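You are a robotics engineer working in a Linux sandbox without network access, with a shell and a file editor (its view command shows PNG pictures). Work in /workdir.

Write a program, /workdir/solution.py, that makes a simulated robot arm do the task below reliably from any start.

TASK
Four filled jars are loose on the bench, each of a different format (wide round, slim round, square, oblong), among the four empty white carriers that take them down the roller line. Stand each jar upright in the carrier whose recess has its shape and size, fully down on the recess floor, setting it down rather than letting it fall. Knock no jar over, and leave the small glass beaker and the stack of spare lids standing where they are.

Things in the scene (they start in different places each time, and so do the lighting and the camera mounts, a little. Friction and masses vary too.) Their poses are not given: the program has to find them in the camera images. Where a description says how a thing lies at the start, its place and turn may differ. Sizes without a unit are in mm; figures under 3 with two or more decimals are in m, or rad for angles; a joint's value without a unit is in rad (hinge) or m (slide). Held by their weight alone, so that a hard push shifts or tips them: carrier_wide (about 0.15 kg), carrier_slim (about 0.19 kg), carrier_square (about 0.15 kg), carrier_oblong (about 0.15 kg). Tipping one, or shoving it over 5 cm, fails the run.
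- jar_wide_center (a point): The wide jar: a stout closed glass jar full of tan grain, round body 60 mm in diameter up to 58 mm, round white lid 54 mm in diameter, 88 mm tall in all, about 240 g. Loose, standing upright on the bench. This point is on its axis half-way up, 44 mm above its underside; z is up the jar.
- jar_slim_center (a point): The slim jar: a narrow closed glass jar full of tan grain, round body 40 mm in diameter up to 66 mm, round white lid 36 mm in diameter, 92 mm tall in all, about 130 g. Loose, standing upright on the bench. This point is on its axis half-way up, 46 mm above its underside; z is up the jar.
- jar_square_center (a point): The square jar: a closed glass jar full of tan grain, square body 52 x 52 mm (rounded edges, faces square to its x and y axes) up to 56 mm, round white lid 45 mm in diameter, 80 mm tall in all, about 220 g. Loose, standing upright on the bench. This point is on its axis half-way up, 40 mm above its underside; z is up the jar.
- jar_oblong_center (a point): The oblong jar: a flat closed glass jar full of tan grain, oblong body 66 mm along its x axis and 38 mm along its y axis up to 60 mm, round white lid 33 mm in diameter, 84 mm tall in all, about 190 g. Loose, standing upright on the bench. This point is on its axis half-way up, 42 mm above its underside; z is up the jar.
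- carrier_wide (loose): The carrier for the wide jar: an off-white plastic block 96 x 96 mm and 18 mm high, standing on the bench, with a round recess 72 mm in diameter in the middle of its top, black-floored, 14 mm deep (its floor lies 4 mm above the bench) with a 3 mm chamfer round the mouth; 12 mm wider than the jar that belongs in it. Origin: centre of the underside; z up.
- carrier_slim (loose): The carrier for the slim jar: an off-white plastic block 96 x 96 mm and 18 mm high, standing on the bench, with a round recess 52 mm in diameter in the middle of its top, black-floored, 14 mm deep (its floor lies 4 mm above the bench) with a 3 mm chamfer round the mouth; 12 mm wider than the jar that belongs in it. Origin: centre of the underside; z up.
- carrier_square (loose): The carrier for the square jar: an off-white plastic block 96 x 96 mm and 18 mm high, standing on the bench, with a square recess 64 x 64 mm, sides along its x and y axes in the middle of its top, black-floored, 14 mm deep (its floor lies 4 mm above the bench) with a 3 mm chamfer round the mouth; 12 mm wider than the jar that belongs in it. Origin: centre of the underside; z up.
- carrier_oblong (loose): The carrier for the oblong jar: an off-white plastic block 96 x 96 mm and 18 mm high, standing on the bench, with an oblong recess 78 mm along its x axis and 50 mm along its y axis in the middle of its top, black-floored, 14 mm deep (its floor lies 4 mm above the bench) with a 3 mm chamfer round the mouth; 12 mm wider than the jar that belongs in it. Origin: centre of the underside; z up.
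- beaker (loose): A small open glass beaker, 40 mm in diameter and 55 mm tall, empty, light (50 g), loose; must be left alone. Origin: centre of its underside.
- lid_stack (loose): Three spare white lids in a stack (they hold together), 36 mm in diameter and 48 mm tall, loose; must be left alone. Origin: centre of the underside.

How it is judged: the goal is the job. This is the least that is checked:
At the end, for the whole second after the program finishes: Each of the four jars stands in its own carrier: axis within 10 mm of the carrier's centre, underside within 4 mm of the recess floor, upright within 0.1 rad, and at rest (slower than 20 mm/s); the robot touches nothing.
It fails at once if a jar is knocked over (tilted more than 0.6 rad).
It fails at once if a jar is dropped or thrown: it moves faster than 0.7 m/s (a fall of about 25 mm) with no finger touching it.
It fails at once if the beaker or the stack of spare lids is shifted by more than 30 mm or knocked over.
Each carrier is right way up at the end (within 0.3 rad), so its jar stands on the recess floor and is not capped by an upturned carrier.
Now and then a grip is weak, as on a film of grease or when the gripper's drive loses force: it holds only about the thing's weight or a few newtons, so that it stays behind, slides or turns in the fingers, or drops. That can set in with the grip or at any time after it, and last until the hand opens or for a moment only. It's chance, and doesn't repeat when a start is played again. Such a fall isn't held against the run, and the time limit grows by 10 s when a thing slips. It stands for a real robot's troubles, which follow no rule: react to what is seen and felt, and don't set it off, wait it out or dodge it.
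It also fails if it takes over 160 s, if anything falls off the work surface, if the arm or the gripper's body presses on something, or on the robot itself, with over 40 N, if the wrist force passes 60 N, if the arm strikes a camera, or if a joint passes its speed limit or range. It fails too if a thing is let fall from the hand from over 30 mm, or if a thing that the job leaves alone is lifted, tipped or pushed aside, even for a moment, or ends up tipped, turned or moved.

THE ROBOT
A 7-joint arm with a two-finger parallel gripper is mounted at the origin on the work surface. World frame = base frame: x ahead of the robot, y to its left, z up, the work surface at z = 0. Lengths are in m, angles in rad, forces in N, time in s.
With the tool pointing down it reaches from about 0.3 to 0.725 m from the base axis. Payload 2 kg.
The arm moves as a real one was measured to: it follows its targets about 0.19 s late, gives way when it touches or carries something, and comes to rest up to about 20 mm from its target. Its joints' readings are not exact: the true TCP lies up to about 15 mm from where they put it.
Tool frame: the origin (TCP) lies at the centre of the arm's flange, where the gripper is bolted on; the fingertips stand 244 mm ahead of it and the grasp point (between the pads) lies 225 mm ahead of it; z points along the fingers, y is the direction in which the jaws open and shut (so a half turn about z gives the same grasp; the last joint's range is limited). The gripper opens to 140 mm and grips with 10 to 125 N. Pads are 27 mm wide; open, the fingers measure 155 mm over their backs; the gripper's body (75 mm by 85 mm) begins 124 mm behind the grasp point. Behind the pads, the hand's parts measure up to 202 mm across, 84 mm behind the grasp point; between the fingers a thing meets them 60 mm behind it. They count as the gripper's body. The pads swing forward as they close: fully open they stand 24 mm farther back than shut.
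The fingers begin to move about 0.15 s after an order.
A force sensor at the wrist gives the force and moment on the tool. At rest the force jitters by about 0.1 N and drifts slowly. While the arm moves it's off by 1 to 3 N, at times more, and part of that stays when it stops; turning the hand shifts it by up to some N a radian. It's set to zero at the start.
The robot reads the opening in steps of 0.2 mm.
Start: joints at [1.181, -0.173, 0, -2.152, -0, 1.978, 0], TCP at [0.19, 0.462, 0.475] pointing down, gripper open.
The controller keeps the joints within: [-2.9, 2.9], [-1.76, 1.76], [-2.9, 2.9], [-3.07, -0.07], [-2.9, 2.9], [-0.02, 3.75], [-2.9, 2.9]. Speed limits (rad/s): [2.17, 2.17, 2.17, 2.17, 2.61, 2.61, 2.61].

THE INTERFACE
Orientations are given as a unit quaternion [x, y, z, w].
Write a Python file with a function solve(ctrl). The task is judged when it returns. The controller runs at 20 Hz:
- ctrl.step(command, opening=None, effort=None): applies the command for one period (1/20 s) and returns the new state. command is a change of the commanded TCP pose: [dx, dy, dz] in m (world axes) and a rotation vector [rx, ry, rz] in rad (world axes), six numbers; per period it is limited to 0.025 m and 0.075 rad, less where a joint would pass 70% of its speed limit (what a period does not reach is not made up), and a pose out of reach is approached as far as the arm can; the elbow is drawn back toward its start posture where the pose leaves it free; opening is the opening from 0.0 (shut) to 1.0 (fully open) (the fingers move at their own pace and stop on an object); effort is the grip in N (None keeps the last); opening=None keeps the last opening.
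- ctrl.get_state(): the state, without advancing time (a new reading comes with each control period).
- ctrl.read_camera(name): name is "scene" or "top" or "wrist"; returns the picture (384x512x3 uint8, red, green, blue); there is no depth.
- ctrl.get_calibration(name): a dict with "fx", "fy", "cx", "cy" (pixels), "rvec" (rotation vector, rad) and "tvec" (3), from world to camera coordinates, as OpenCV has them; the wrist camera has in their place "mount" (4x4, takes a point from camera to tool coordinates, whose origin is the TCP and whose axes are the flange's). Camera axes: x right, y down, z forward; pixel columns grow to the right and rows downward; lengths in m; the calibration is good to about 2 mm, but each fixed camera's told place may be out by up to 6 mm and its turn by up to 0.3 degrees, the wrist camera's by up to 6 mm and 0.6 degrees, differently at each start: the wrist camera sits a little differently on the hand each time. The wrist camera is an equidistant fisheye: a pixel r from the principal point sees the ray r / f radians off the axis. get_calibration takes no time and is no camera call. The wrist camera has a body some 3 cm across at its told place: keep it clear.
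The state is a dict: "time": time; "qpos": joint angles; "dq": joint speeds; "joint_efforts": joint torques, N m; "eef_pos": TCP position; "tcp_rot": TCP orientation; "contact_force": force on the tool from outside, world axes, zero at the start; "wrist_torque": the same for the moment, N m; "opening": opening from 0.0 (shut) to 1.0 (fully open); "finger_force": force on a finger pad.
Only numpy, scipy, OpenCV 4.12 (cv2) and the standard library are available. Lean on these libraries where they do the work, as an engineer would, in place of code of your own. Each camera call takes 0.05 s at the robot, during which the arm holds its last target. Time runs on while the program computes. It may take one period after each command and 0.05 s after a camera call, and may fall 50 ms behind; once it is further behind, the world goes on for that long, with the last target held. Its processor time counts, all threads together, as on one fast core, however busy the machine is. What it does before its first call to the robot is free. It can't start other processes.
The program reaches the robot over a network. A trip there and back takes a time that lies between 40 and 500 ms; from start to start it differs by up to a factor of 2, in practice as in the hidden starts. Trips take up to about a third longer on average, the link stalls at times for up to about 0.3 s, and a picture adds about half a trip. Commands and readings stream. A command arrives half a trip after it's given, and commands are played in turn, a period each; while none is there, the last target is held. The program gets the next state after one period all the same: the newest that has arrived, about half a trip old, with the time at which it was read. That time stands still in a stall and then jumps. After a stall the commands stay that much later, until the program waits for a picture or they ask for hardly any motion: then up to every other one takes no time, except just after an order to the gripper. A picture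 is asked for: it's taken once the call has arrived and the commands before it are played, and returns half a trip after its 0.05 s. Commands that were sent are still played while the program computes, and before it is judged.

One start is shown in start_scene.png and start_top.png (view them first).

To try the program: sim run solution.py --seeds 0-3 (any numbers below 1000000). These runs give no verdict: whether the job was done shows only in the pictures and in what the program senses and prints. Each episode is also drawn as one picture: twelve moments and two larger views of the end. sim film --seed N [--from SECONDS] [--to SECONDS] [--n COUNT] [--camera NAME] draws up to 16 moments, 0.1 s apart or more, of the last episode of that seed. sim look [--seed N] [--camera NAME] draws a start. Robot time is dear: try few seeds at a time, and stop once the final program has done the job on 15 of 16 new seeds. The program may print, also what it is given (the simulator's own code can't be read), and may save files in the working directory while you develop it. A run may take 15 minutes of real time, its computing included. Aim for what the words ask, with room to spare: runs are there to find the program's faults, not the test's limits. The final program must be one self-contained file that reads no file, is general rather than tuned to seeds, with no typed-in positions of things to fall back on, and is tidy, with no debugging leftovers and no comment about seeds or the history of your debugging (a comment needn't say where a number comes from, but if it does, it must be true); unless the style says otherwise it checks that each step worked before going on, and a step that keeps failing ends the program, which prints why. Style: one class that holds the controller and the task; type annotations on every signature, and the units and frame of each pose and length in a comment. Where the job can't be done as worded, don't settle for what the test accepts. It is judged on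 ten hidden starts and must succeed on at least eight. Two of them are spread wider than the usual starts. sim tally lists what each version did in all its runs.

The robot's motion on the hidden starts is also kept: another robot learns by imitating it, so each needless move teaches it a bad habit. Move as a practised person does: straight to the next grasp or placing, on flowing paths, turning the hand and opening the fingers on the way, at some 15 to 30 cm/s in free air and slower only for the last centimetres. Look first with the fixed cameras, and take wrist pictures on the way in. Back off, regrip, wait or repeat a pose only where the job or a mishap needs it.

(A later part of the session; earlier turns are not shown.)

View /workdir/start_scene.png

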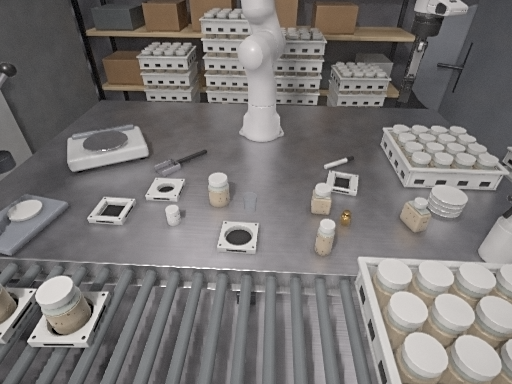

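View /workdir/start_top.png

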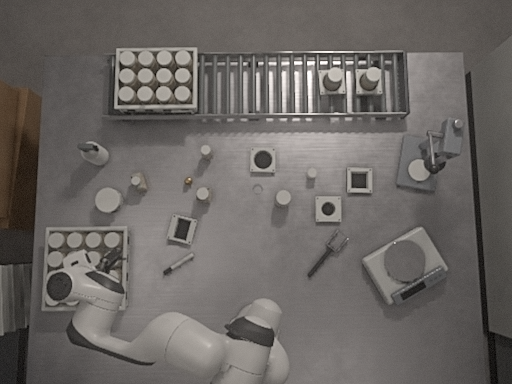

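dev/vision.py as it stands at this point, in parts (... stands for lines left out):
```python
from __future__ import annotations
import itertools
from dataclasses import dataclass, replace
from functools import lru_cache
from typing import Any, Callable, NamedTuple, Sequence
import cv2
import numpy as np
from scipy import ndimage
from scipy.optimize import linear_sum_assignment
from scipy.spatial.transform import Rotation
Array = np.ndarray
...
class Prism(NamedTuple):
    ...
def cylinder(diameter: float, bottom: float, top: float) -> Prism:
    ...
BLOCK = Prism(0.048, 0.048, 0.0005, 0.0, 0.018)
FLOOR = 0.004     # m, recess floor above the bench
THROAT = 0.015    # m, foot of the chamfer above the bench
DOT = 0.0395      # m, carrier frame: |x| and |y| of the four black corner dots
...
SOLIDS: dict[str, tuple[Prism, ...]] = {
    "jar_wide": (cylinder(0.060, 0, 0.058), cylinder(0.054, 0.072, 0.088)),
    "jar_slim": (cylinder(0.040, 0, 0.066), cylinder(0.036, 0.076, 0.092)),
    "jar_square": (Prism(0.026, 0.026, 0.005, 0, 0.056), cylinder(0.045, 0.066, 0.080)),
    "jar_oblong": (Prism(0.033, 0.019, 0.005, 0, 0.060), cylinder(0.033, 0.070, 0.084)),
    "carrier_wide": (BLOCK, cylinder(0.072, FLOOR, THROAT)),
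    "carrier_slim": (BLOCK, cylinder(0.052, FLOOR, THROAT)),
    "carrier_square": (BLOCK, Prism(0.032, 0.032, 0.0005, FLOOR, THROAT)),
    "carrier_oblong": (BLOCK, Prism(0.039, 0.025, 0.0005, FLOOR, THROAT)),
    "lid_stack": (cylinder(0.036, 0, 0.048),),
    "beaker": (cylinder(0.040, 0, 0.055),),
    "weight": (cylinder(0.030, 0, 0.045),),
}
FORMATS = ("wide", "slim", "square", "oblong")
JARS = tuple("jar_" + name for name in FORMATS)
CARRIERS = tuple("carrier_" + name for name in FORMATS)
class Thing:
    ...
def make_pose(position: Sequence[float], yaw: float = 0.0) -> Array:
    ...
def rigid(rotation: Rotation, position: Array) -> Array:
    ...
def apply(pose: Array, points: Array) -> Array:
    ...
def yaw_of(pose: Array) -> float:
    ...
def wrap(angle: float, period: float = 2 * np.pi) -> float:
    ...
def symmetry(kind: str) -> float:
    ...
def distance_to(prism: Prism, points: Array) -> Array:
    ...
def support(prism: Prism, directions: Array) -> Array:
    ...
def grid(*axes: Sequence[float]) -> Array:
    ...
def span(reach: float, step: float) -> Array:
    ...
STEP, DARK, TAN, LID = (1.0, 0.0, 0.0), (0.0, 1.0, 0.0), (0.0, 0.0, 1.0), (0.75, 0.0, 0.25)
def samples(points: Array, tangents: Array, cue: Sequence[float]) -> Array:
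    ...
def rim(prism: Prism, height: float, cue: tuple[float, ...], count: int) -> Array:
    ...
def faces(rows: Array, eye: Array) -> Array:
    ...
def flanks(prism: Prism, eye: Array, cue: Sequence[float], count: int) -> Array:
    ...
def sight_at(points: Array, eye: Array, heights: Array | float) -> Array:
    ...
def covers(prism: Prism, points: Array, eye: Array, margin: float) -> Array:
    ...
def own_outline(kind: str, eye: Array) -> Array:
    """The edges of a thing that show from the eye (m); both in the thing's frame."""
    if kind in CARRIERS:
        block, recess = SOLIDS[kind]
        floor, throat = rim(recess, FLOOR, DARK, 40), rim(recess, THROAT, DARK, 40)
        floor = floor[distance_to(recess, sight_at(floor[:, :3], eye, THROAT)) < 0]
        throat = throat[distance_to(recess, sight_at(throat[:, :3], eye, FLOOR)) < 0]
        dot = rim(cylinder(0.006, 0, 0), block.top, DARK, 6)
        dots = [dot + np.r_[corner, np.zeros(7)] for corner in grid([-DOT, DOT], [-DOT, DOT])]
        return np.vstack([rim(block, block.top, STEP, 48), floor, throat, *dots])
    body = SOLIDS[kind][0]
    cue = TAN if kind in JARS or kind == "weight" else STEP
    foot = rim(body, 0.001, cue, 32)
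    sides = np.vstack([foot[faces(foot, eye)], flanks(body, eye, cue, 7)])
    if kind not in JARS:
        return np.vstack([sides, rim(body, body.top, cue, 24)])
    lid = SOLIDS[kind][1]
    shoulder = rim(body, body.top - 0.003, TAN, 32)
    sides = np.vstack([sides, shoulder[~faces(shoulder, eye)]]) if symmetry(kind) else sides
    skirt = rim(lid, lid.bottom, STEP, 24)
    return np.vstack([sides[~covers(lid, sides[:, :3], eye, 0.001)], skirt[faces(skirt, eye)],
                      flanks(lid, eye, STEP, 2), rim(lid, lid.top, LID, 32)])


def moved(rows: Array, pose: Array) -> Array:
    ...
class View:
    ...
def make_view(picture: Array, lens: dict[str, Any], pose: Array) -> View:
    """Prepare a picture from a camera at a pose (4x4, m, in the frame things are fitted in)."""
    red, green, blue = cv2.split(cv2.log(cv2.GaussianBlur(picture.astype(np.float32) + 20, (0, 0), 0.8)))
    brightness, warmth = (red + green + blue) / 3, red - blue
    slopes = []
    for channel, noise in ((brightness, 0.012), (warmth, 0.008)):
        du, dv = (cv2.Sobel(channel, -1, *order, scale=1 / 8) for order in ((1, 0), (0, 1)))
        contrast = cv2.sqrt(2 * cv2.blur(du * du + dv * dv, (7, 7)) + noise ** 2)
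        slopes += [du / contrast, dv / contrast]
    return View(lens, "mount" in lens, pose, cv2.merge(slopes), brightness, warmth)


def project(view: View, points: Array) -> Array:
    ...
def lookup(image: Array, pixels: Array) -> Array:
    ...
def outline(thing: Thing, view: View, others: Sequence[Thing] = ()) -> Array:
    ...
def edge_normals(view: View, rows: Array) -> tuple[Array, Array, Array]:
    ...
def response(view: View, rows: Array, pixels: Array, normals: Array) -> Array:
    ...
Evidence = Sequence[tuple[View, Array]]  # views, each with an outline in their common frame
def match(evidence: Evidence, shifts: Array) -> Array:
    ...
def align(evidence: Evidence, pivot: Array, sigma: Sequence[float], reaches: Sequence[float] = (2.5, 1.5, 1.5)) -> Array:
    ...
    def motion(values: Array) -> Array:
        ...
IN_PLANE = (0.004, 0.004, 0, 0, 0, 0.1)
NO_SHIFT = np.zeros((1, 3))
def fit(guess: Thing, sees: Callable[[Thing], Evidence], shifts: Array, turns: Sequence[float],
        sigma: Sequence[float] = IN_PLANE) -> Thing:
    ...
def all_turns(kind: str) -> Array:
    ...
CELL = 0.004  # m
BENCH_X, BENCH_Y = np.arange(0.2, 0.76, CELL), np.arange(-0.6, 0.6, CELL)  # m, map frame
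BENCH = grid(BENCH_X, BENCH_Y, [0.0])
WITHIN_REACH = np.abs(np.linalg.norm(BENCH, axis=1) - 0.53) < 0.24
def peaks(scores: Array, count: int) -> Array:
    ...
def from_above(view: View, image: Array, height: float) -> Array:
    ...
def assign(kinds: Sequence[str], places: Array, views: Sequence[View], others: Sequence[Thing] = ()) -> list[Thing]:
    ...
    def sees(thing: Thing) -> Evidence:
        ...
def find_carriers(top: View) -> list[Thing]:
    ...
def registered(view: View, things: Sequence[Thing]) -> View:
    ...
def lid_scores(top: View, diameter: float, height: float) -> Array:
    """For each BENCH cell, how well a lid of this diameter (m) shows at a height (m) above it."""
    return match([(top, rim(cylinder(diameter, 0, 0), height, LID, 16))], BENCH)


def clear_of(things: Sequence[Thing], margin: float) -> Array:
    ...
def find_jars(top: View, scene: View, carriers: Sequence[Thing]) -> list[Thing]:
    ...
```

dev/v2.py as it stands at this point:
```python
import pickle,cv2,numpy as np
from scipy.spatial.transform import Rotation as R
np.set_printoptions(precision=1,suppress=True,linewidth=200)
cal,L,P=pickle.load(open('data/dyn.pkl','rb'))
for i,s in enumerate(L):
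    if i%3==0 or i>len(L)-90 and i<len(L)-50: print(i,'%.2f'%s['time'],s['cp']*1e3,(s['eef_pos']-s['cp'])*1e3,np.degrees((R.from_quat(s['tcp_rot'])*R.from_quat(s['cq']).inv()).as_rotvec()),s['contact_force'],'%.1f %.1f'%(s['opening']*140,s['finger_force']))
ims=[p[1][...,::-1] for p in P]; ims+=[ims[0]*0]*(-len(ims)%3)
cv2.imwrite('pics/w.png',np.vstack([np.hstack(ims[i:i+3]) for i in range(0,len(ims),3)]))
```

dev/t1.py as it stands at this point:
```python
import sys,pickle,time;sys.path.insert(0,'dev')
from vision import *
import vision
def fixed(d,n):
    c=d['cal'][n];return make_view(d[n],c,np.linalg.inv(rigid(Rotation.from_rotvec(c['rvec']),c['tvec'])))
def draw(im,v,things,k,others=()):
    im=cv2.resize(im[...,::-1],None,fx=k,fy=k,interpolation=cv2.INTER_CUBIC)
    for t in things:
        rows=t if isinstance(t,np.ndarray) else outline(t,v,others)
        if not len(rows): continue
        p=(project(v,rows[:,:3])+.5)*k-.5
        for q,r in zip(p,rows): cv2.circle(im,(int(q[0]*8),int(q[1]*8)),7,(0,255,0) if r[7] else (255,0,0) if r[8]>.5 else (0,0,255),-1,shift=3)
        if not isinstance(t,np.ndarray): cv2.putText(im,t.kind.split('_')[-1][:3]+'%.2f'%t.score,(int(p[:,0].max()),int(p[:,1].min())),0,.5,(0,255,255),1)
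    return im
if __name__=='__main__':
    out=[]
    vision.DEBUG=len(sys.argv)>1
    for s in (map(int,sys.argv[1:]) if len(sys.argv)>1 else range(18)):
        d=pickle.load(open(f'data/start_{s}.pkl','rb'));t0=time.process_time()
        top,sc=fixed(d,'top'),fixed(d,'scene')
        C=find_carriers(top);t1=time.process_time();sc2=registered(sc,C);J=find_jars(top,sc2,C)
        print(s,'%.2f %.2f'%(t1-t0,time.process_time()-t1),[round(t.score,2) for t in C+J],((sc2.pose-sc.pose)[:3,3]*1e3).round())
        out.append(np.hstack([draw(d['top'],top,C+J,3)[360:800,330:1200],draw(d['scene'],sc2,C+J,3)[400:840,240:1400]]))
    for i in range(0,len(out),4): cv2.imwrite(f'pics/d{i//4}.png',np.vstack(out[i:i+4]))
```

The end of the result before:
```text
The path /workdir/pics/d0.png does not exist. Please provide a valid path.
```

```bash
cd /workdir; python3 - <<'E'
s=open('dev/vision.py').read()
s=s.replace("    return match([(top, rim(cylinder(diameter, 0, 0), height, LID, 16))], BENCH)","    evidence = [(top, rim(cylinder(diameter, 0, 0), height, LID, 16))]\n    return np.concatenate([match(evidence, cells) for cells in np.array_split(BENCH, 20)])")
open('dev/vision.py','w').write(s)
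E
OMP_NUM_THREADS=1 python3 dev/t1.py
```

View /workdir/pics/d0.png

```text
0 0.27 0.92 [0.69, 0.75, 0.67, 0.58, 0.54, 0.57, 0.59, 0.5] [11.  3. -2.]
1 0.29 0.84 [0.65, 0.72, 0.63, 0.58, 0.62, 0.57, 0.54, 0.38] [-10.  13.   1.]
2 0.25 0.79 [0.58, 0.75, 0.66, 0.61, 0.56, 0.57, 0.51, 0.42] [11. -5.  2.]
3 0.25 0.84 [0.68, 0.73, 0.68, 0.5, 0.57, 0.52, 0.44, 0.44] [  3. -10.   1.]
4 0.26 0.81 [0.67, 0.74, 0.63, 0.59, 0.55, 0.56, 0.48, 0.56] [ 0.  5. -4.]
5 0.25 0.82 [0.7, 0.73, 0.64, 0.63, 0.53, 0.55, 0.56, 0.57] [-4.  1. -2.]
6 0.26 0.82 [0.67, 0.77, 0.65, 0.62, 0.53, 0.5, 0.51, 0.49] [-3. -1.  0.]
7 0.26 0.82 [0.66, 0.72, 0.64, 0.61, 0.53, 0.45, 0.57, 0.43] [ 9. -5. -3.]
8 0.25 0.81 [0.69, 0.73, 0.59, 0.59, 0.58, 0.64, 0.6, 0.57] [-8. -5.  1.]
9 0.25 0.81 [0.69, 0.7, 0.6, 0.59, 0.56, 0.5, 0.59, 0.55] [11.  0.  2.]
10 0.25 0.77 [0.68, 0.75, 0.64, 0.64, 0.68, 0.56, 0.54, 0.53] [-3. -1.  0.]
11 0.25 0.81 [0.69, 0.74, 0.63, 0.58, 0.56, 0.55, 0.54, 0.5] [-7.  3.  1.]
12 0.24 0.80 [0.53, 0.72, 0.56, 0.58, 0.49, 0.48, 0.58, 0.44] [-0.  4.  3.]
13 0.25 0.77 [0.67, 0.7, 0.64, 0.47, 0.57, 0.5, 0.6, 0.45] [16.  6.  4.]
14 0.25 0.78 [0.64, 0.74, 0.53, 0.57, 0.59, 0.45, 0.54, 0.49] [-1.  4.  1.]
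15 0.25 0.78 [0.64, 0.65, 0.49, 0.46, 0.6, 0.5, 0.48, 0.51] [1. 5. 2.]
16 0.25 0.81 [0.67, 0.73, 0.66, 0.59, 0.57, 0.46, 0.54, 0.34] [-10.  -9.   3.]
17 0.25 0.80 [0.68, 0.76, 0.7, 0.66, 0.52, 0.58, 0.6, 0.45] [-14.   6.  -0.]
```

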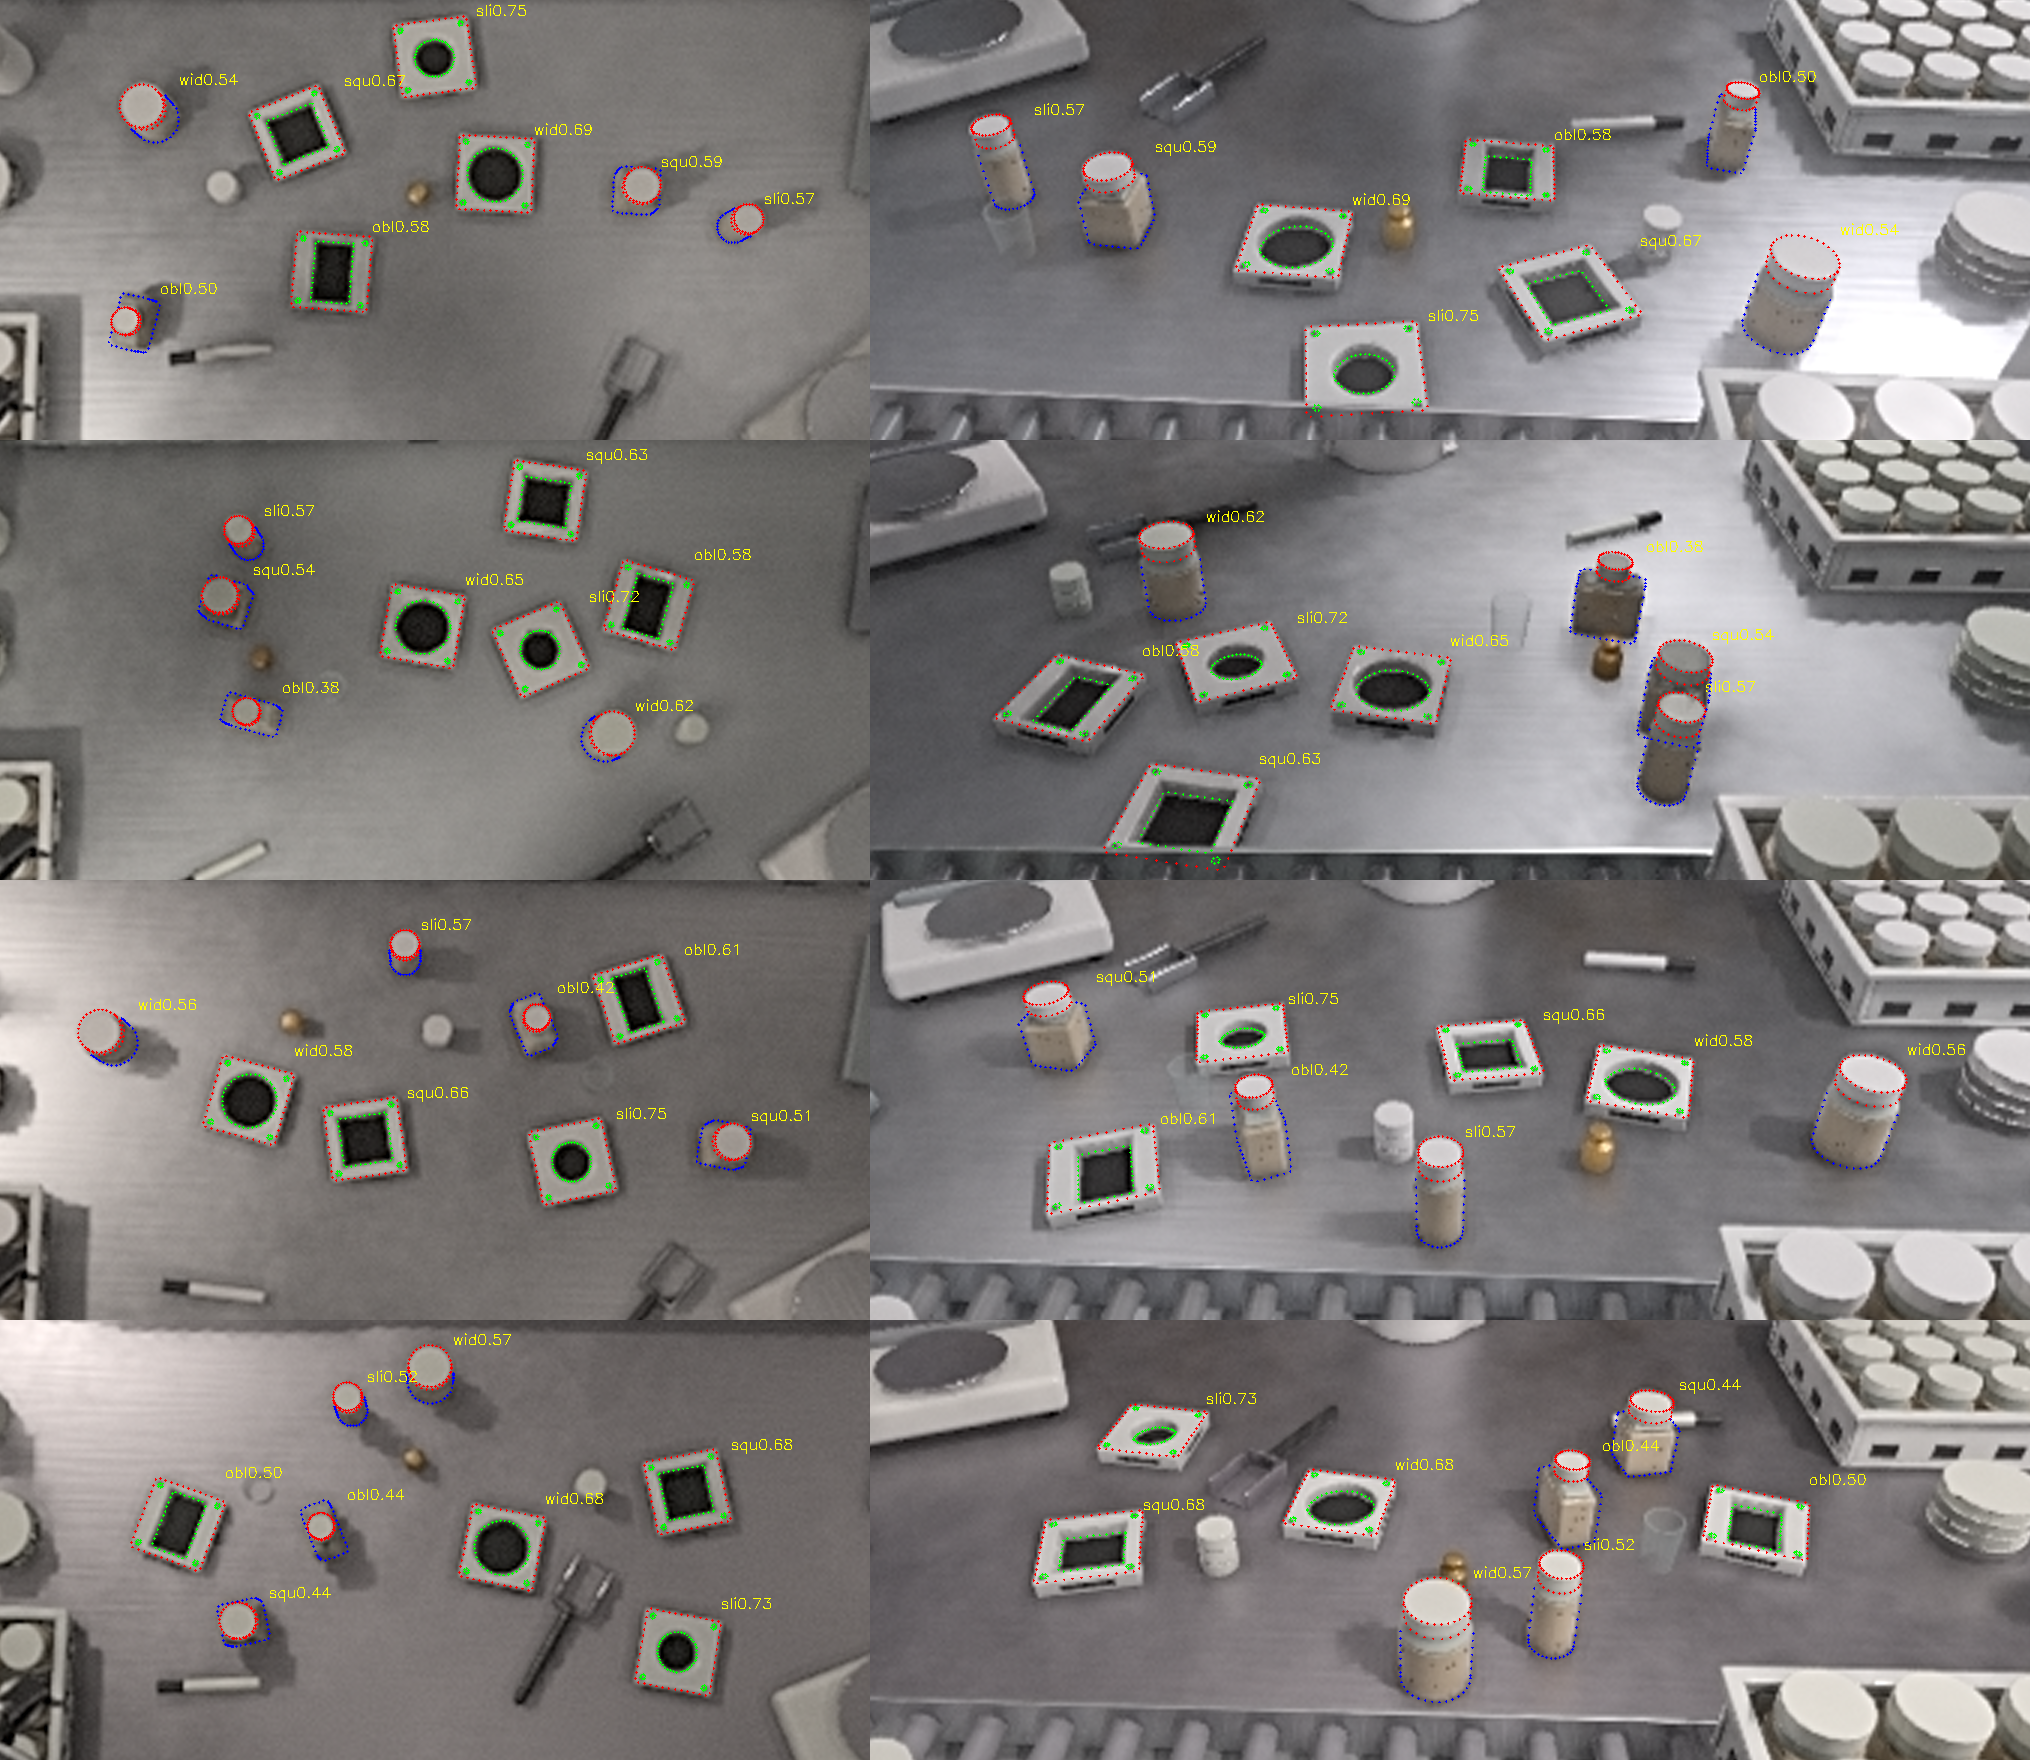

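```bash
cd /workdir; export OMP_NUM_THREADS=1; python3 dev/t1.py 1 3 12 15 16 6
cat > dev/t2.py <<'E'
import sys,pickle,time;sys.path.insert(0,'dev')
from t1 import *
np.set_printoptions(precision=1,suppress=True,linewidth=200)
d=pickle.load(open('data/start_0.pkl','rb'))
top,sc=fixed(d,'top'),fixed(d,'scene');C=find_carriers(top);J=find_jars(top,registered(sc,C),C)
cal,L,P=pickle.load(open('data/dyn.pkl','rb'))
out=[]
for i in (0,1,2,3,4,5,6):
    _,im,s,_=P[i];T=rigid(Rotation.from_quat(s['tcp_rot']),s['eef_pos'])
    v=make_view(im,cal['wrist'],T@cal['wrist']['mount'])
    rows=np.vstack([outline(t,v,J) for t in C+J]); rows=rows[project(v,rows[:,:3])[:,1]<260]
    sh=grid(span(.03,.003),span(.03,.003),span(.015,.005)); m=match([(v,rows[::3])],sh); S=make_pose(sh[m.argmax()])
    M=align([(v,moved(rows,S))],s['eef_pos']*[1,1,0],(.004,.004,.004,.015,.015,.015),(4,2.5,1.5,1.5))@S
    p=s['eef_pos']*[1,1,0]
    print(i,m.max(),sh[m.argmax()]*1e3,(apply(M,p)-p)*1e3,np.degrees(Rotation.from_matrix(M[:3,:3]).as_rotvec()),match([(v,moved(rows,M))],NO_SHIFT)*100)
    v=replace(v,pose=np.linalg.inv(M)@v.pose)
    F=[fit(t,lambda t:[(v,outline(t,v,J))],grid(span(.003,.001),span(.003,.001),[0]),span(.1,.05)) if len(outline(t,v,J))>40 else t for t in C+J]
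    out.append(draw(im,v,F,4,J))
cv2.imwrite('pics/w.png',np.vstack([out[2][:1100],out[6][400:1300]]))
E
python3 dev/t2.py
```

View /workdir/pics/w.png

```text
[[0.49, -0.14], [0.52, 0.02], [0.68, -0.15], [0.54, -0.28], [0.2, 0.57]]
[[0.44 0.65 0.49 0.39 0.09]
 [0.72 0.41 0.46 0.38 0.1 ]
 [0.45 0.52 0.63 0.36 0.08]
 [0.47 0.4  0.47 0.58 0.13]]
[[0.64, 0.24], [0.37, -0.22], [0.48, 0.22], [0.41, 0.24], [0.38, -0.32], [0.56, 0.27], [0.27, 0.56], [0.24, 0.6]]
[[0.22 0.62 0.21 0.22 0.17 0.28 0.09 0.09]
 [0.57 0.25 0.27 0.21 0.33 0.27 0.18 0.09]
 [0.22 0.41 0.27 0.27 0.22 0.54 0.1  0.08]
 [0.31 0.25 0.26 0.38 0.3  0.33 0.19 0.09]]
1 0.28 0.88 [0.65, 0.72, 0.63, 0.58, 0.62, 0.57, 0.54, 0.38] [-10.  13.   1.]
[[0.33, -0.3], [0.46, -0.08], [0.53, -0.32], [0.48, 0.34], [0.26, 0.34]]
[[0.42 0.68 0.53 0.3  0.06]
 [0.73 0.39 0.44 0.35 0.08]
 [0.43 0.52 0.68 0.29 0.05]
 [0.46 0.41 0.46 0.5  0.02]]
[[0.68, 0.02], [0.64, 0.12], [0.56, 0.04], [0.35, 0.25], [0.47, 0.15], [0.53, -0.18], [0.44, 0.14], [0.25, 0.58]]
[[0.57 0.18 0.09 0.32 0.28 0.15 0.1  0.11]
 [0.24 0.52 0.19 0.22 0.27 0.3  0.16 0.12]
 [0.35 0.21 0.1  0.44 0.31 0.2  0.1  0.12]
 [0.24 0.32 0.2  0.28 0.44 0.29 0.14 0.11]]
3 0.27 0.80 [0.68, 0.73, 0.68, 0.5, 0.57, 0.52, 0.44, 0.44] [  3. -10.   1.]
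[[0.51, 0.22], [0.53, 0.42], [0.68, -0.22], [0.6, 0.04], [0.26, 0.3]]
[[0.41 0.53 0.43 0.38 0.03]
 [0.72 0.27 0.36 0.37 0.08]
 [0.41 0.38 0.56 0.35 0.02]
 [0.44 0.27 0.35 0.58 0.04]]
[[0.52, -0.18], [0.37, 0.38], [0.62, 0.36], [0.37, -0.22], [0.51, -0.28], [0.5, 0.02], [0.25, 0.59], [0.49, 0.06]]
[[0.21 0.35 0.16 0.19 0.49 0.14 0.1  0.02]
 [0.48 0.29 0.21 0.16 0.28 0.3  0.08 0.09]
 [0.24 0.58 0.18 0.25 0.33 0.16 0.13 0.05]
 [0.33 0.38 0.24 0.44 0.23 0.26 0.1  0.09]]
12 0.25 0.80 [0.53, 0.72, 0.56, 0.58, 0.49, 0.48, 0.58, 0.44] [-0.  4.  3.]
[[0.52, 0.41], [0.6, -0.3], [0.56, -0.0], [0.69, -0.08], [0.28, 0.37]]
[[0.64 0.39 0.33 0.25 0.05]
 [0.32 0.65 0.24 0.32 0.07]
 [0.45 0.37 0.49 0.28 0.03]
 [0.35 0.37 0.27 0.46 0.04]]
[[0.55, 0.2], [0.61, 0.35], [0.5, 0.12], [0.38, 0.22], [0.41, -0.35], [0.52, -0.21], [0.25, 0.6], [0.43, -0.05]]
[[0.14 0.23 0.6  0.23 0.3  0.15 0.1  0.03]
 [0.24 0.5  0.3  0.23 0.23 0.19 0.1  0.07]
 [0.13 0.19 0.37 0.28 0.48 0.16 0.1  0.1 ]
 [0.21 0.29 0.24 0.51 0.34 0.16 0.12 0.05]]
15 0.26 0.82 [0.64, 0.65, 0.49, 0.46, 0.6, 0.5, 0.48, 0.51] [1. 5. 2.]
[[0.5, 0.4], [0.46, 0.06], [0.32, 0.34], [0.41, -0.16], [0.22, -0.26]]
[[0.67 0.44 0.51 0.4  0.03]
 [0.4  0.73 0.49 0.36 0.03]
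 [0.53 0.45 0.66 0.38 0.03]
 [0.41 0.47 0.49 0.59 0.08]]
[[0.64, -0.23], [0.51, -0.05], [0.59, 0.16], [0.54, -0.24], [0.39, -0.3], [0.52, 0.2], [0.24, 0.58], [0.5, -0.3]]
[[0.57 0.17 0.35 0.25 0.19 0.12 0.13 0.05]
 [0.26 0.23 0.25 0.46 0.2  0.25 0.1  0.08]
 [0.33 0.19 0.54 0.21 0.25 0.17 0.1  0.11]
 [0.22 0.22 0.33 0.3  0.34 0.23 0.09 0.09]]
16 0.28 0.87 [0.67, 0.73, 0.66, 0.59, 0.57, 0.46, 0.54, 0.34] [-10.  -9.   3.]
[[0.56, -0.43], [0.62, 0.03], [0.43, 0.01], [0.65, 0.21], [0.28, 0.34]]
[[0.44 0.67 0.49 0.39 0.04]
 [0.77 0.36 0.43 0.37 0.07]
 [0.44 0.48 0.65 0.39 0.04]
 [0.47 0.39 0.43 0.62 0.07]]
[[0.46, -0.11], [0.48, -0.29], [0.51, -0.18], [0.58, -0.23], [0.47, 0.34], [0.51, 0.21], [0.24, 0.59], [0.43, -0.34]]
[[0.13 0.53 0.22 0.22 0.35 0.14 0.11 0.04]
 [0.31 0.21 0.5  0.19 0.26 0.26 0.07 0.09]
 [0.17 0.33 0.23 0.24 0.51 0.18 0.1  0.09]
 [0.26 0.22 0.3  0.49 0.32 0.25 0.1  0.13]]
6 0.26 0.81 [0.67, 0.77, 0.65, 0.62, 0.53, 0.5, 0.51, 0.49] [-3. -1.  0.]
0 0.36181127771333654 [ 9.  0. 10.] [ 9.2  4.9 13.1] [ 0.8 -1.1 -0.7] [53.4]
1 0.31112635134830174 [12. -9. 10.] [14.  -8.8  9.4] [-0.8 -1.2 -0.8] [51.9]
2 0.350669715228195 [ 9. -6. 10.] [10.  -7.   9.9] [-0.7 -1.  -0.7] [54.2]
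3 0.44040354410044974 [12. -3.  0.] [10.7 -4.7  4.7] [-0.8 -1.  -0.8] [57.5]
4 0.4487675535604916 [  6. -15.   5.] [  4.2 -14.6   9.7] [-1.4 -0.6 -0.7] [61.6]
5 0.4519488301118974 [  6. -15.   5.] [  3.8 -14.5  10. ] [-1.6 -0.4 -0.6] [61.1]
6 0.3942840892677421 [  6. -15.   5.] [  4.  -13.8  10.5] [-1.6 -0.2 -0.5] [57.8]
```

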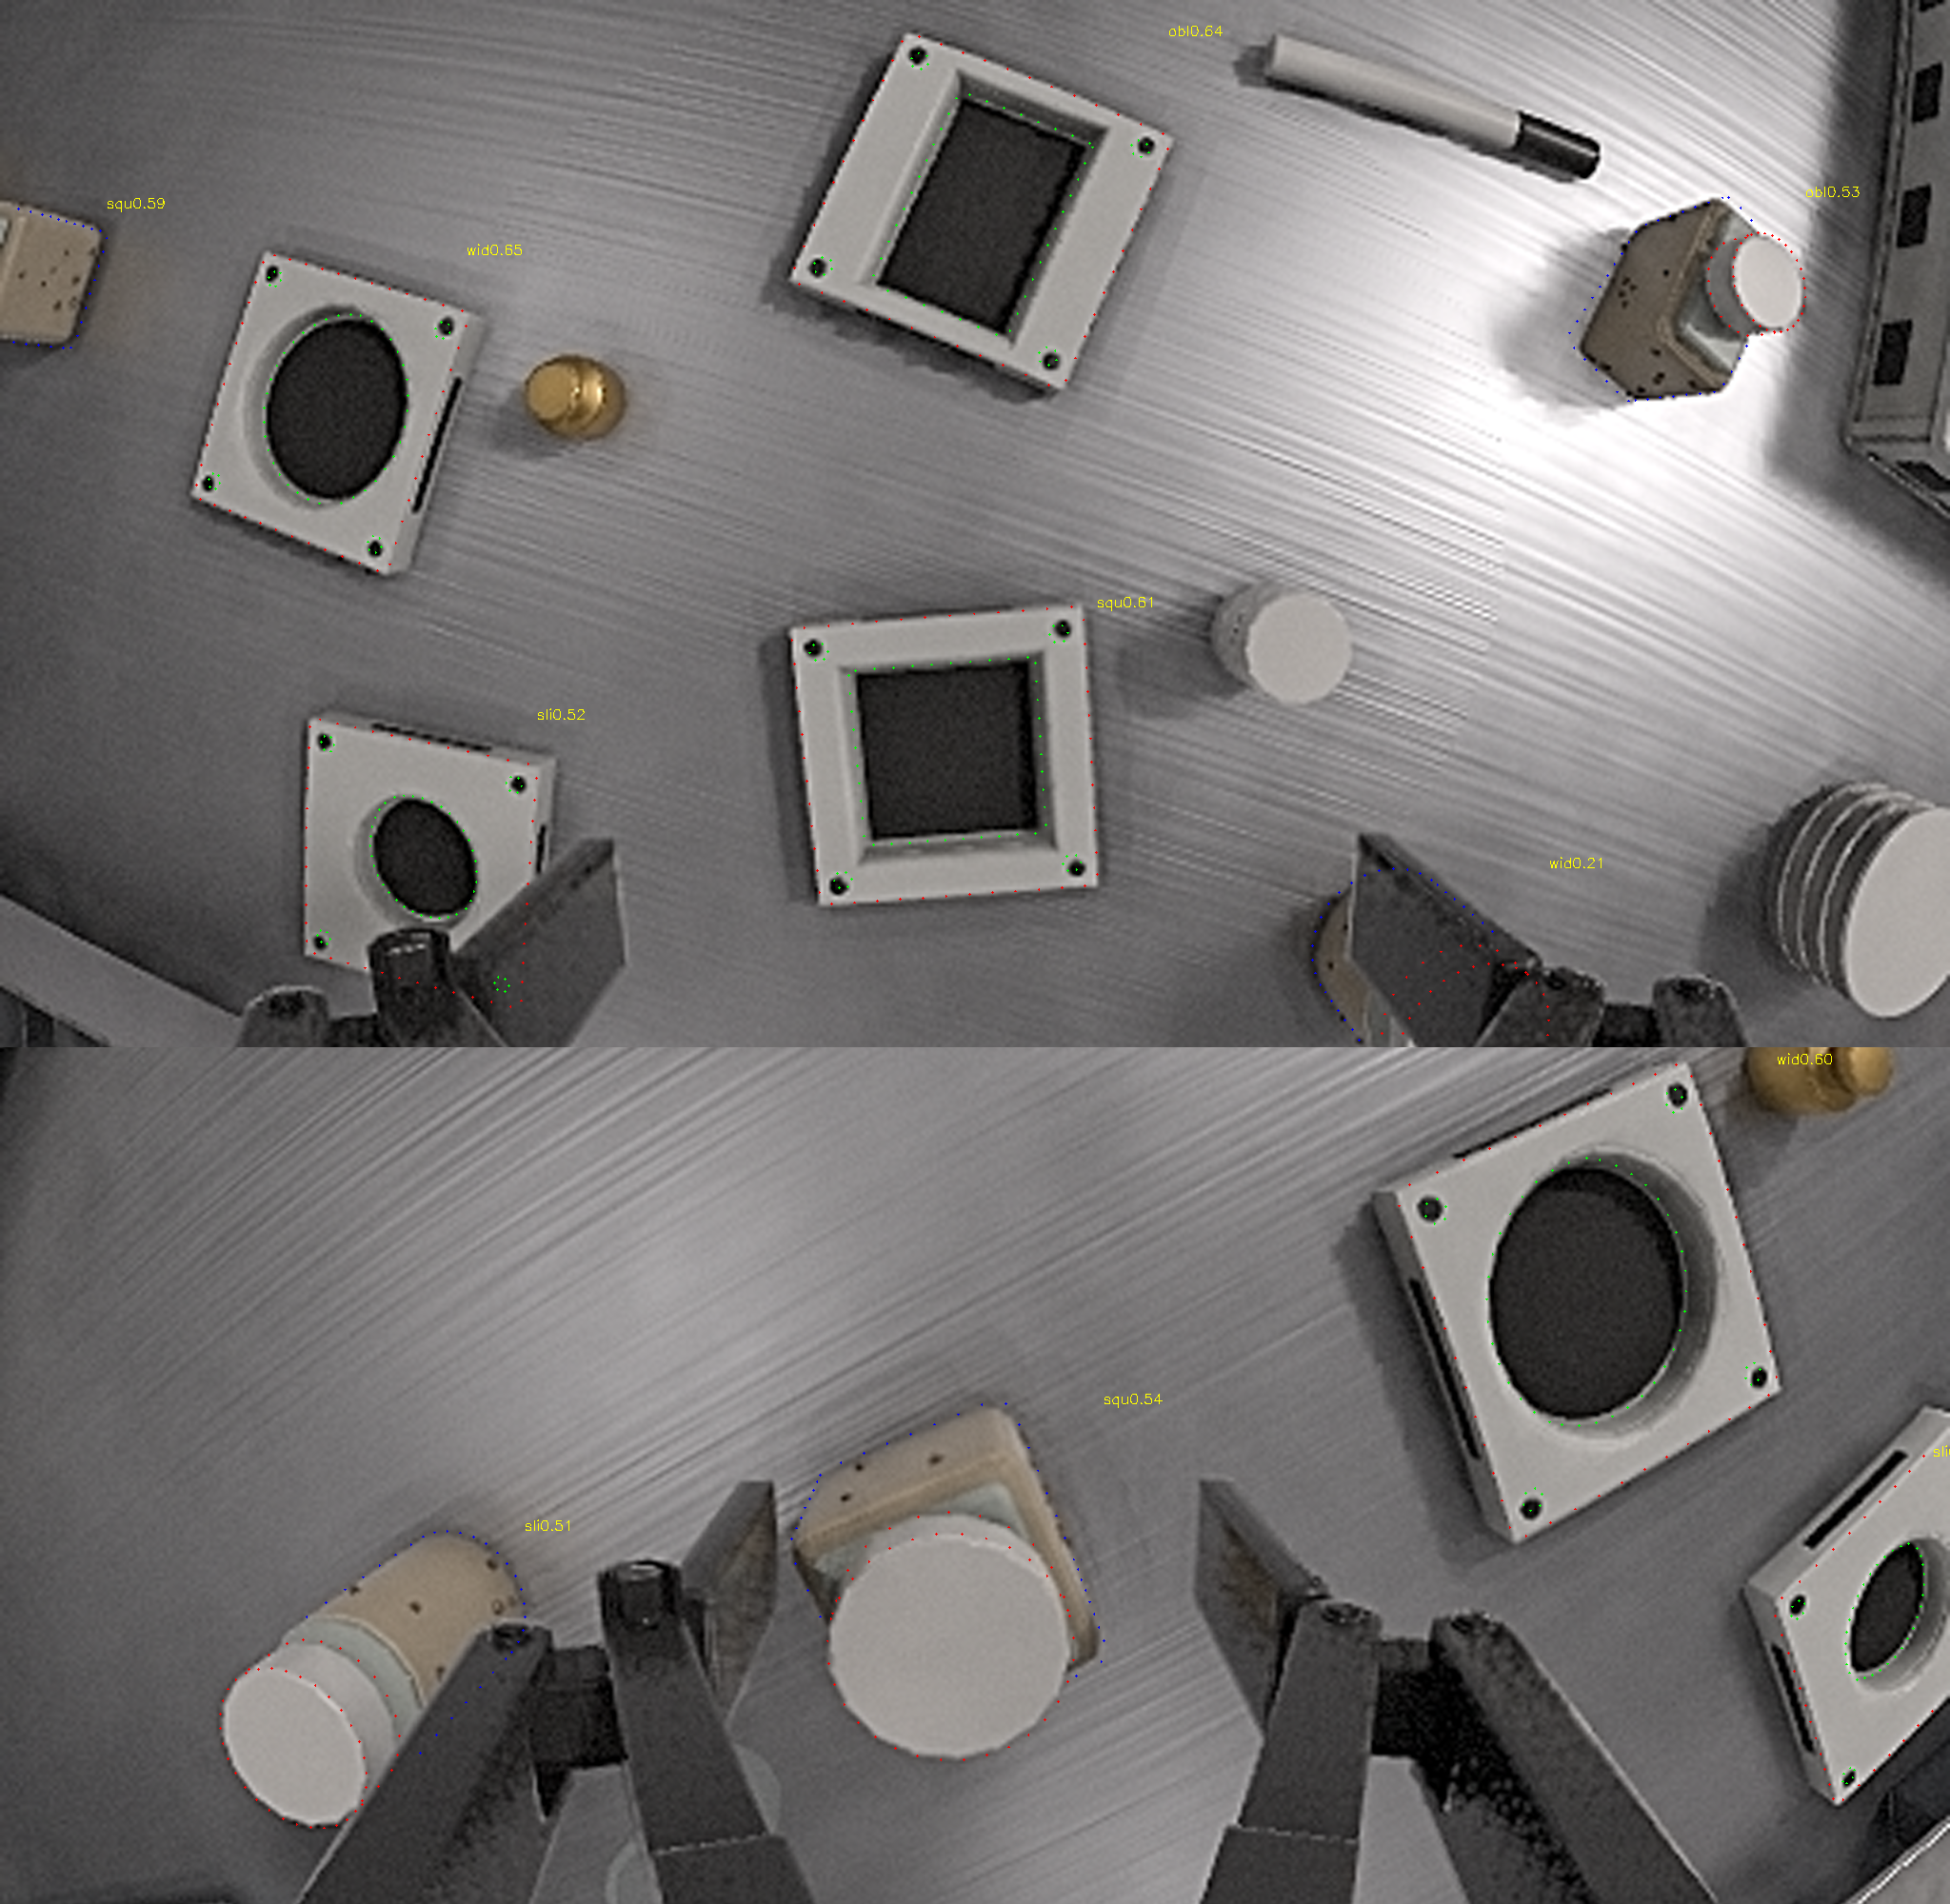

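```bash
cd /workdir; export OMP_NUM_THREADS=1; python3 - <<'E'
s=open('dev/vision.py').read()
a=s.index("    red, green, blue = cv2.split");b=s.index('    return View(lens')
s=s[:a]+'''    red, green, blue = cv2.split(cv2.GaussianBlur(picture.astype(np.float32) + 20, (0, 0), 0.8))
    grey, warmth = (red + green + blue) / 3, cv2.log(red / blue)
    slopes = []
    for channel, noise in ((grey, 0.012 * cv2.blur(grey, (7, 7))), (warmth, 0.008)):
        du, dv = (cv2.Sobel(channel, -1, *order, scale=1 / 8) for order in ((1, 0), (0, 1)))
        contrast = cv2.sqrt(2 * cv2.blur(du * du + dv * dv, (7, 7)) + noise ** 2)
        slopes += [du / contrast, dv / contrast]
'''+s[b:].replace("cv2.merge(slopes), brightness, warmth","cv2.merge(slopes), cv2.log(grey), warmth")
s=s.replace('''        block, recess = SOLIDS[kind]
''','''        block, recess = SOLIDS[kind]
        block=inset(block,PP['block']);recess=inset(recess,PP['recess']);DOT=PP['dot']
''').replace("rim(cylinder(0.006, 0, 0)","rim(cylinder(PP['dotd'], 0, 0)")
s=s.replace("    body = SOLIDS[kind][0]\n","    body = inset(SOLIDS[kind][0],PP['tan'] if kind in JARS else 0)\n    if symmetry(kind): body=body._replace(corner=PP['corner'])\n    body=body._replace(top=body.top-PP['fill'])\n").replace("rim(body, 0.001, cue","rim(body, PP['foot'], cue").replace("body.top - 0.003, TAN","body.top, TAN")
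s=s.replace("    lid = SOLIDS[kind][1]\n","    lid = inset(SOLIDS[kind][1],PP['lid']);lid=lid._replace(bottom=lid.top-PP[kind])\n")
s+='''
PP=dict(block=0,recess=0,dot=.0395,dotd=.006,tan=0,corner=.005,fill=.003,foot=.001,lid=0,jar_wide=.016,jar_slim=.016,jar_square=.014,jar_oblong=.014)
def inset(p,d): return p._replace(half_x=p.half_x-d,half_y=p.half_y-d,corner=max(p.corner-d,.0005))
'''
open('dev/vision.py','w').write(s)
E
cat > dev/t3.py <<'E'
import sys,pickle,time;sys.path.insert(0,'dev')
from t1 import *
F=[];W=[]
def reg(v,p,C,J):
    rows=np.vstack([outline(t,v,J) for t in C+J]); rows=rows[project(v,rows[:,:3])[:,1]<260]
    sh=grid(span(.03,.003),span(.03,.003),span(.015,.005)); m=match([(v,rows[::3])],sh); S=make_pose(sh[m.argmax()])
    M=align([(v,moved(rows,S))],p*[1,1,0],(.004,.004,.004,.015,.015,.015),(4,2.5,1.5,1.5))@S
    return replace(v,pose=np.linalg.inv(M)@v.pose)
for s in range(18):
    d=pickle.load(open(f'data/start_{s}.pkl','rb'))
    top,sc=fixed(d,'top'),fixed(d,'scene');C=find_carriers(top);sc=registered(sc,C);J=find_jars(top,sc,C)
    F+=[([top,sc],t,J) for t in C+J]
    if s==0:
        cal,L,P=pickle.load(open('data/dyn.pkl','rb'))
        for i in (0,2,3,4,5,6):
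            _,im,st,_=P[i];T=rigid(Rotation.from_quat(st['tcp_rot']),st['eef_pos'])
            v=reg(make_view(im,cal['wrist'],T@cal['wrist']['mount']),st['eef_pos'],C,J)
            for t in C+J:
                if len(outline(t,v,J))>60:
                    t=fit(t,lambda t:[(v,outline(t,v,J))],grid(span(.003,.001),span(.003,.001),[0]),span(.1,.05))
                    if t.score>.4: W.append(([v],t,J))
def ev(S,k):
    S=[x for x in S if (x[1].kind==k if k in JARS else (x[1].kind in CARRIERS)==(k in('block','recess','dot','dotd')))]
    return np.mean([fit(t,lambda t:[(v,outline(t,v,J)) for v in vs],NO_SHIFT,[0]).score for vs,t,J in S]) if S else 0
for it in range(2):
  for k in PP:
    st=.002 if k in JARS or k in('fill','foot','corner') else .0005
    vals=PP[k]+st*np.arange(-2,3);r=[]
    for x in vals: PP[k]=x;r.append((ev(F,k),ev(W,k)))
    r=np.array(r);PP[k]=round(vals[r.sum(1).argmax()],4);print(k,PP[k],r.T.round(3).tolist())
print(PP)
E
python3 dev/t3.py
```

```text
block -0.0005 [[0.663, 0.664, 0.657, 0.645, 0.627], [0.667, 0.692, 0.683, 0.637, 0.574]]
recess 0.001 [[0.641, 0.654, 0.664, 0.671, 0.676], [0.598, 0.64, 0.692, 0.741, 0.772]]
dot 0.0405 [[0.668, 0.672, 0.676, 0.68, 0.682], [0.723, 0.741, 0.772, 0.815, 0.861]]
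dotd 0.0065 [[0.681, 0.682, 0.682, 0.682, 0.682], [0.85, 0.857, 0.861, 0.861, 0.857]]
tan -0.0005 [[0.552, 0.549, 0.546, 0.541, 0.536], [0.533, 0.547, 0.548, 0.548, 0.544]]
corner 0.009 [[0.54, 0.548, 0.549, 0.552, 0.554], [0.518, 0.537, 0.547, 0.555, 0.56]]
fill 0.007 [[0.549, 0.552, 0.554, 0.556, 0.558], [0.543, 0.552, 0.56, 0.564, 0.562]]
foot 0.003 [[0.556, 0.559, 0.558, 0.555, 0.549], [0.539, 0.55, 0.562, 0.571, 0.573]]
lid 0.0005 [[0.529, 0.544, 0.555, 0.561, 0.562], [0.462, 0.505, 0.571, 0.605, 0.597]]
jar_wide 0.014 [[0.596, 0.597, 0.591, 0.577, 0.573], [0.0, 0.0, 0.0, 0.0, 0.0]]
jar_slim 0.014 [[0.567, 0.566, 0.561, 0.556, 0.552], [0.591, 0.614, 0.559, 0.517, 0.519]]
jar_square 0.012 [[0.568, 0.572, 0.573, 0.57, 0.562], [0.634, 0.641, 0.636, 0.62, 0.596]]
jar_oblong 0.016 [[0.521, 0.52, 0.518, 0.514, 0.51], [0.581, 0.595, 0.619, 0.624, 0.61]]
block -0.0005 [[0.675, 0.682, 0.682, 0.676, 0.664], [0.769, 0.83, 0.861, 0.85, 0.797]]
recess 0.0015 [[0.67, 0.678, 0.682, 0.684, 0.681], [0.788, 0.833, 0.861, 0.865, 0.843]]
dot 0.041 [[0.678, 0.681, 0.684, 0.684, 0.681], [0.778, 0.82, 0.865, 0.89, 0.876]]
dotd 0.006 [[0.683, 0.683, 0.684, 0.684, 0.683], [0.891, 0.893, 0.89, 0.883, 0.871]]
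tan -0.001 [[0.569, 0.566, 0.562, 0.557, 0.551], [0.609, 0.623, 0.626, 0.62, 0.601]]
corner 0.011 [[0.56, 0.563, 0.566, 0.568, 0.567], [0.606, 0.616, 0.623, 0.625, 0.617]]
fill 0.007 [[0.563, 0.566, 0.568, 0.569, 0.57], [0.622, 0.626, 0.625, 0.623, 0.615]]
foot 0.005 [[0.57, 0.571, 0.568, 0.563, 0.557], [0.6, 0.615, 0.625, 0.632, 0.632]]
lid 0.0005 [[0.547, 0.557, 0.563, 0.563, 0.559], [0.534, 0.604, 0.632, 0.599, 0.539]]
jar_wide 0.01 [[0.595, 0.594, 0.594, 0.588, 0.575], [0.0, 0.0, 0.0, 0.0, 0.0]]
jar_slim 0.014 [[0.566, 0.564, 0.563, 0.558, 0.553], [0.544, 0.596, 0.618, 0.564, 0.525]]
jar_square 0.012 [[0.574, 0.572, 0.575, 0.576, 0.574], [0.623, 0.636, 0.643, 0.639, 0.632]]
jar_oblong 0.014 [[0.526, 0.524, 0.519, 0.515, 0.513], [0.608, 0.633, 0.636, 0.619, 0.594]]
{'block': np.float64(-0.0005), 'recess': np.float64(0.0015), 'dot': np.float64(0.041), 'dotd': np.float64(0.006), 'tan': np.float64(-0.001), 'corner': np.float64(0.011), 'fill': np.float64(0.007), 'foot': np.float64(0.005), 'lid': np.float64(0.0005), 'jar_wide': np.float64(0.01), 'jar_slim': np.float64(0.014), 'jar_square': np.float64(0.012), 'jar_oblong': np.float64(0.014)}
```

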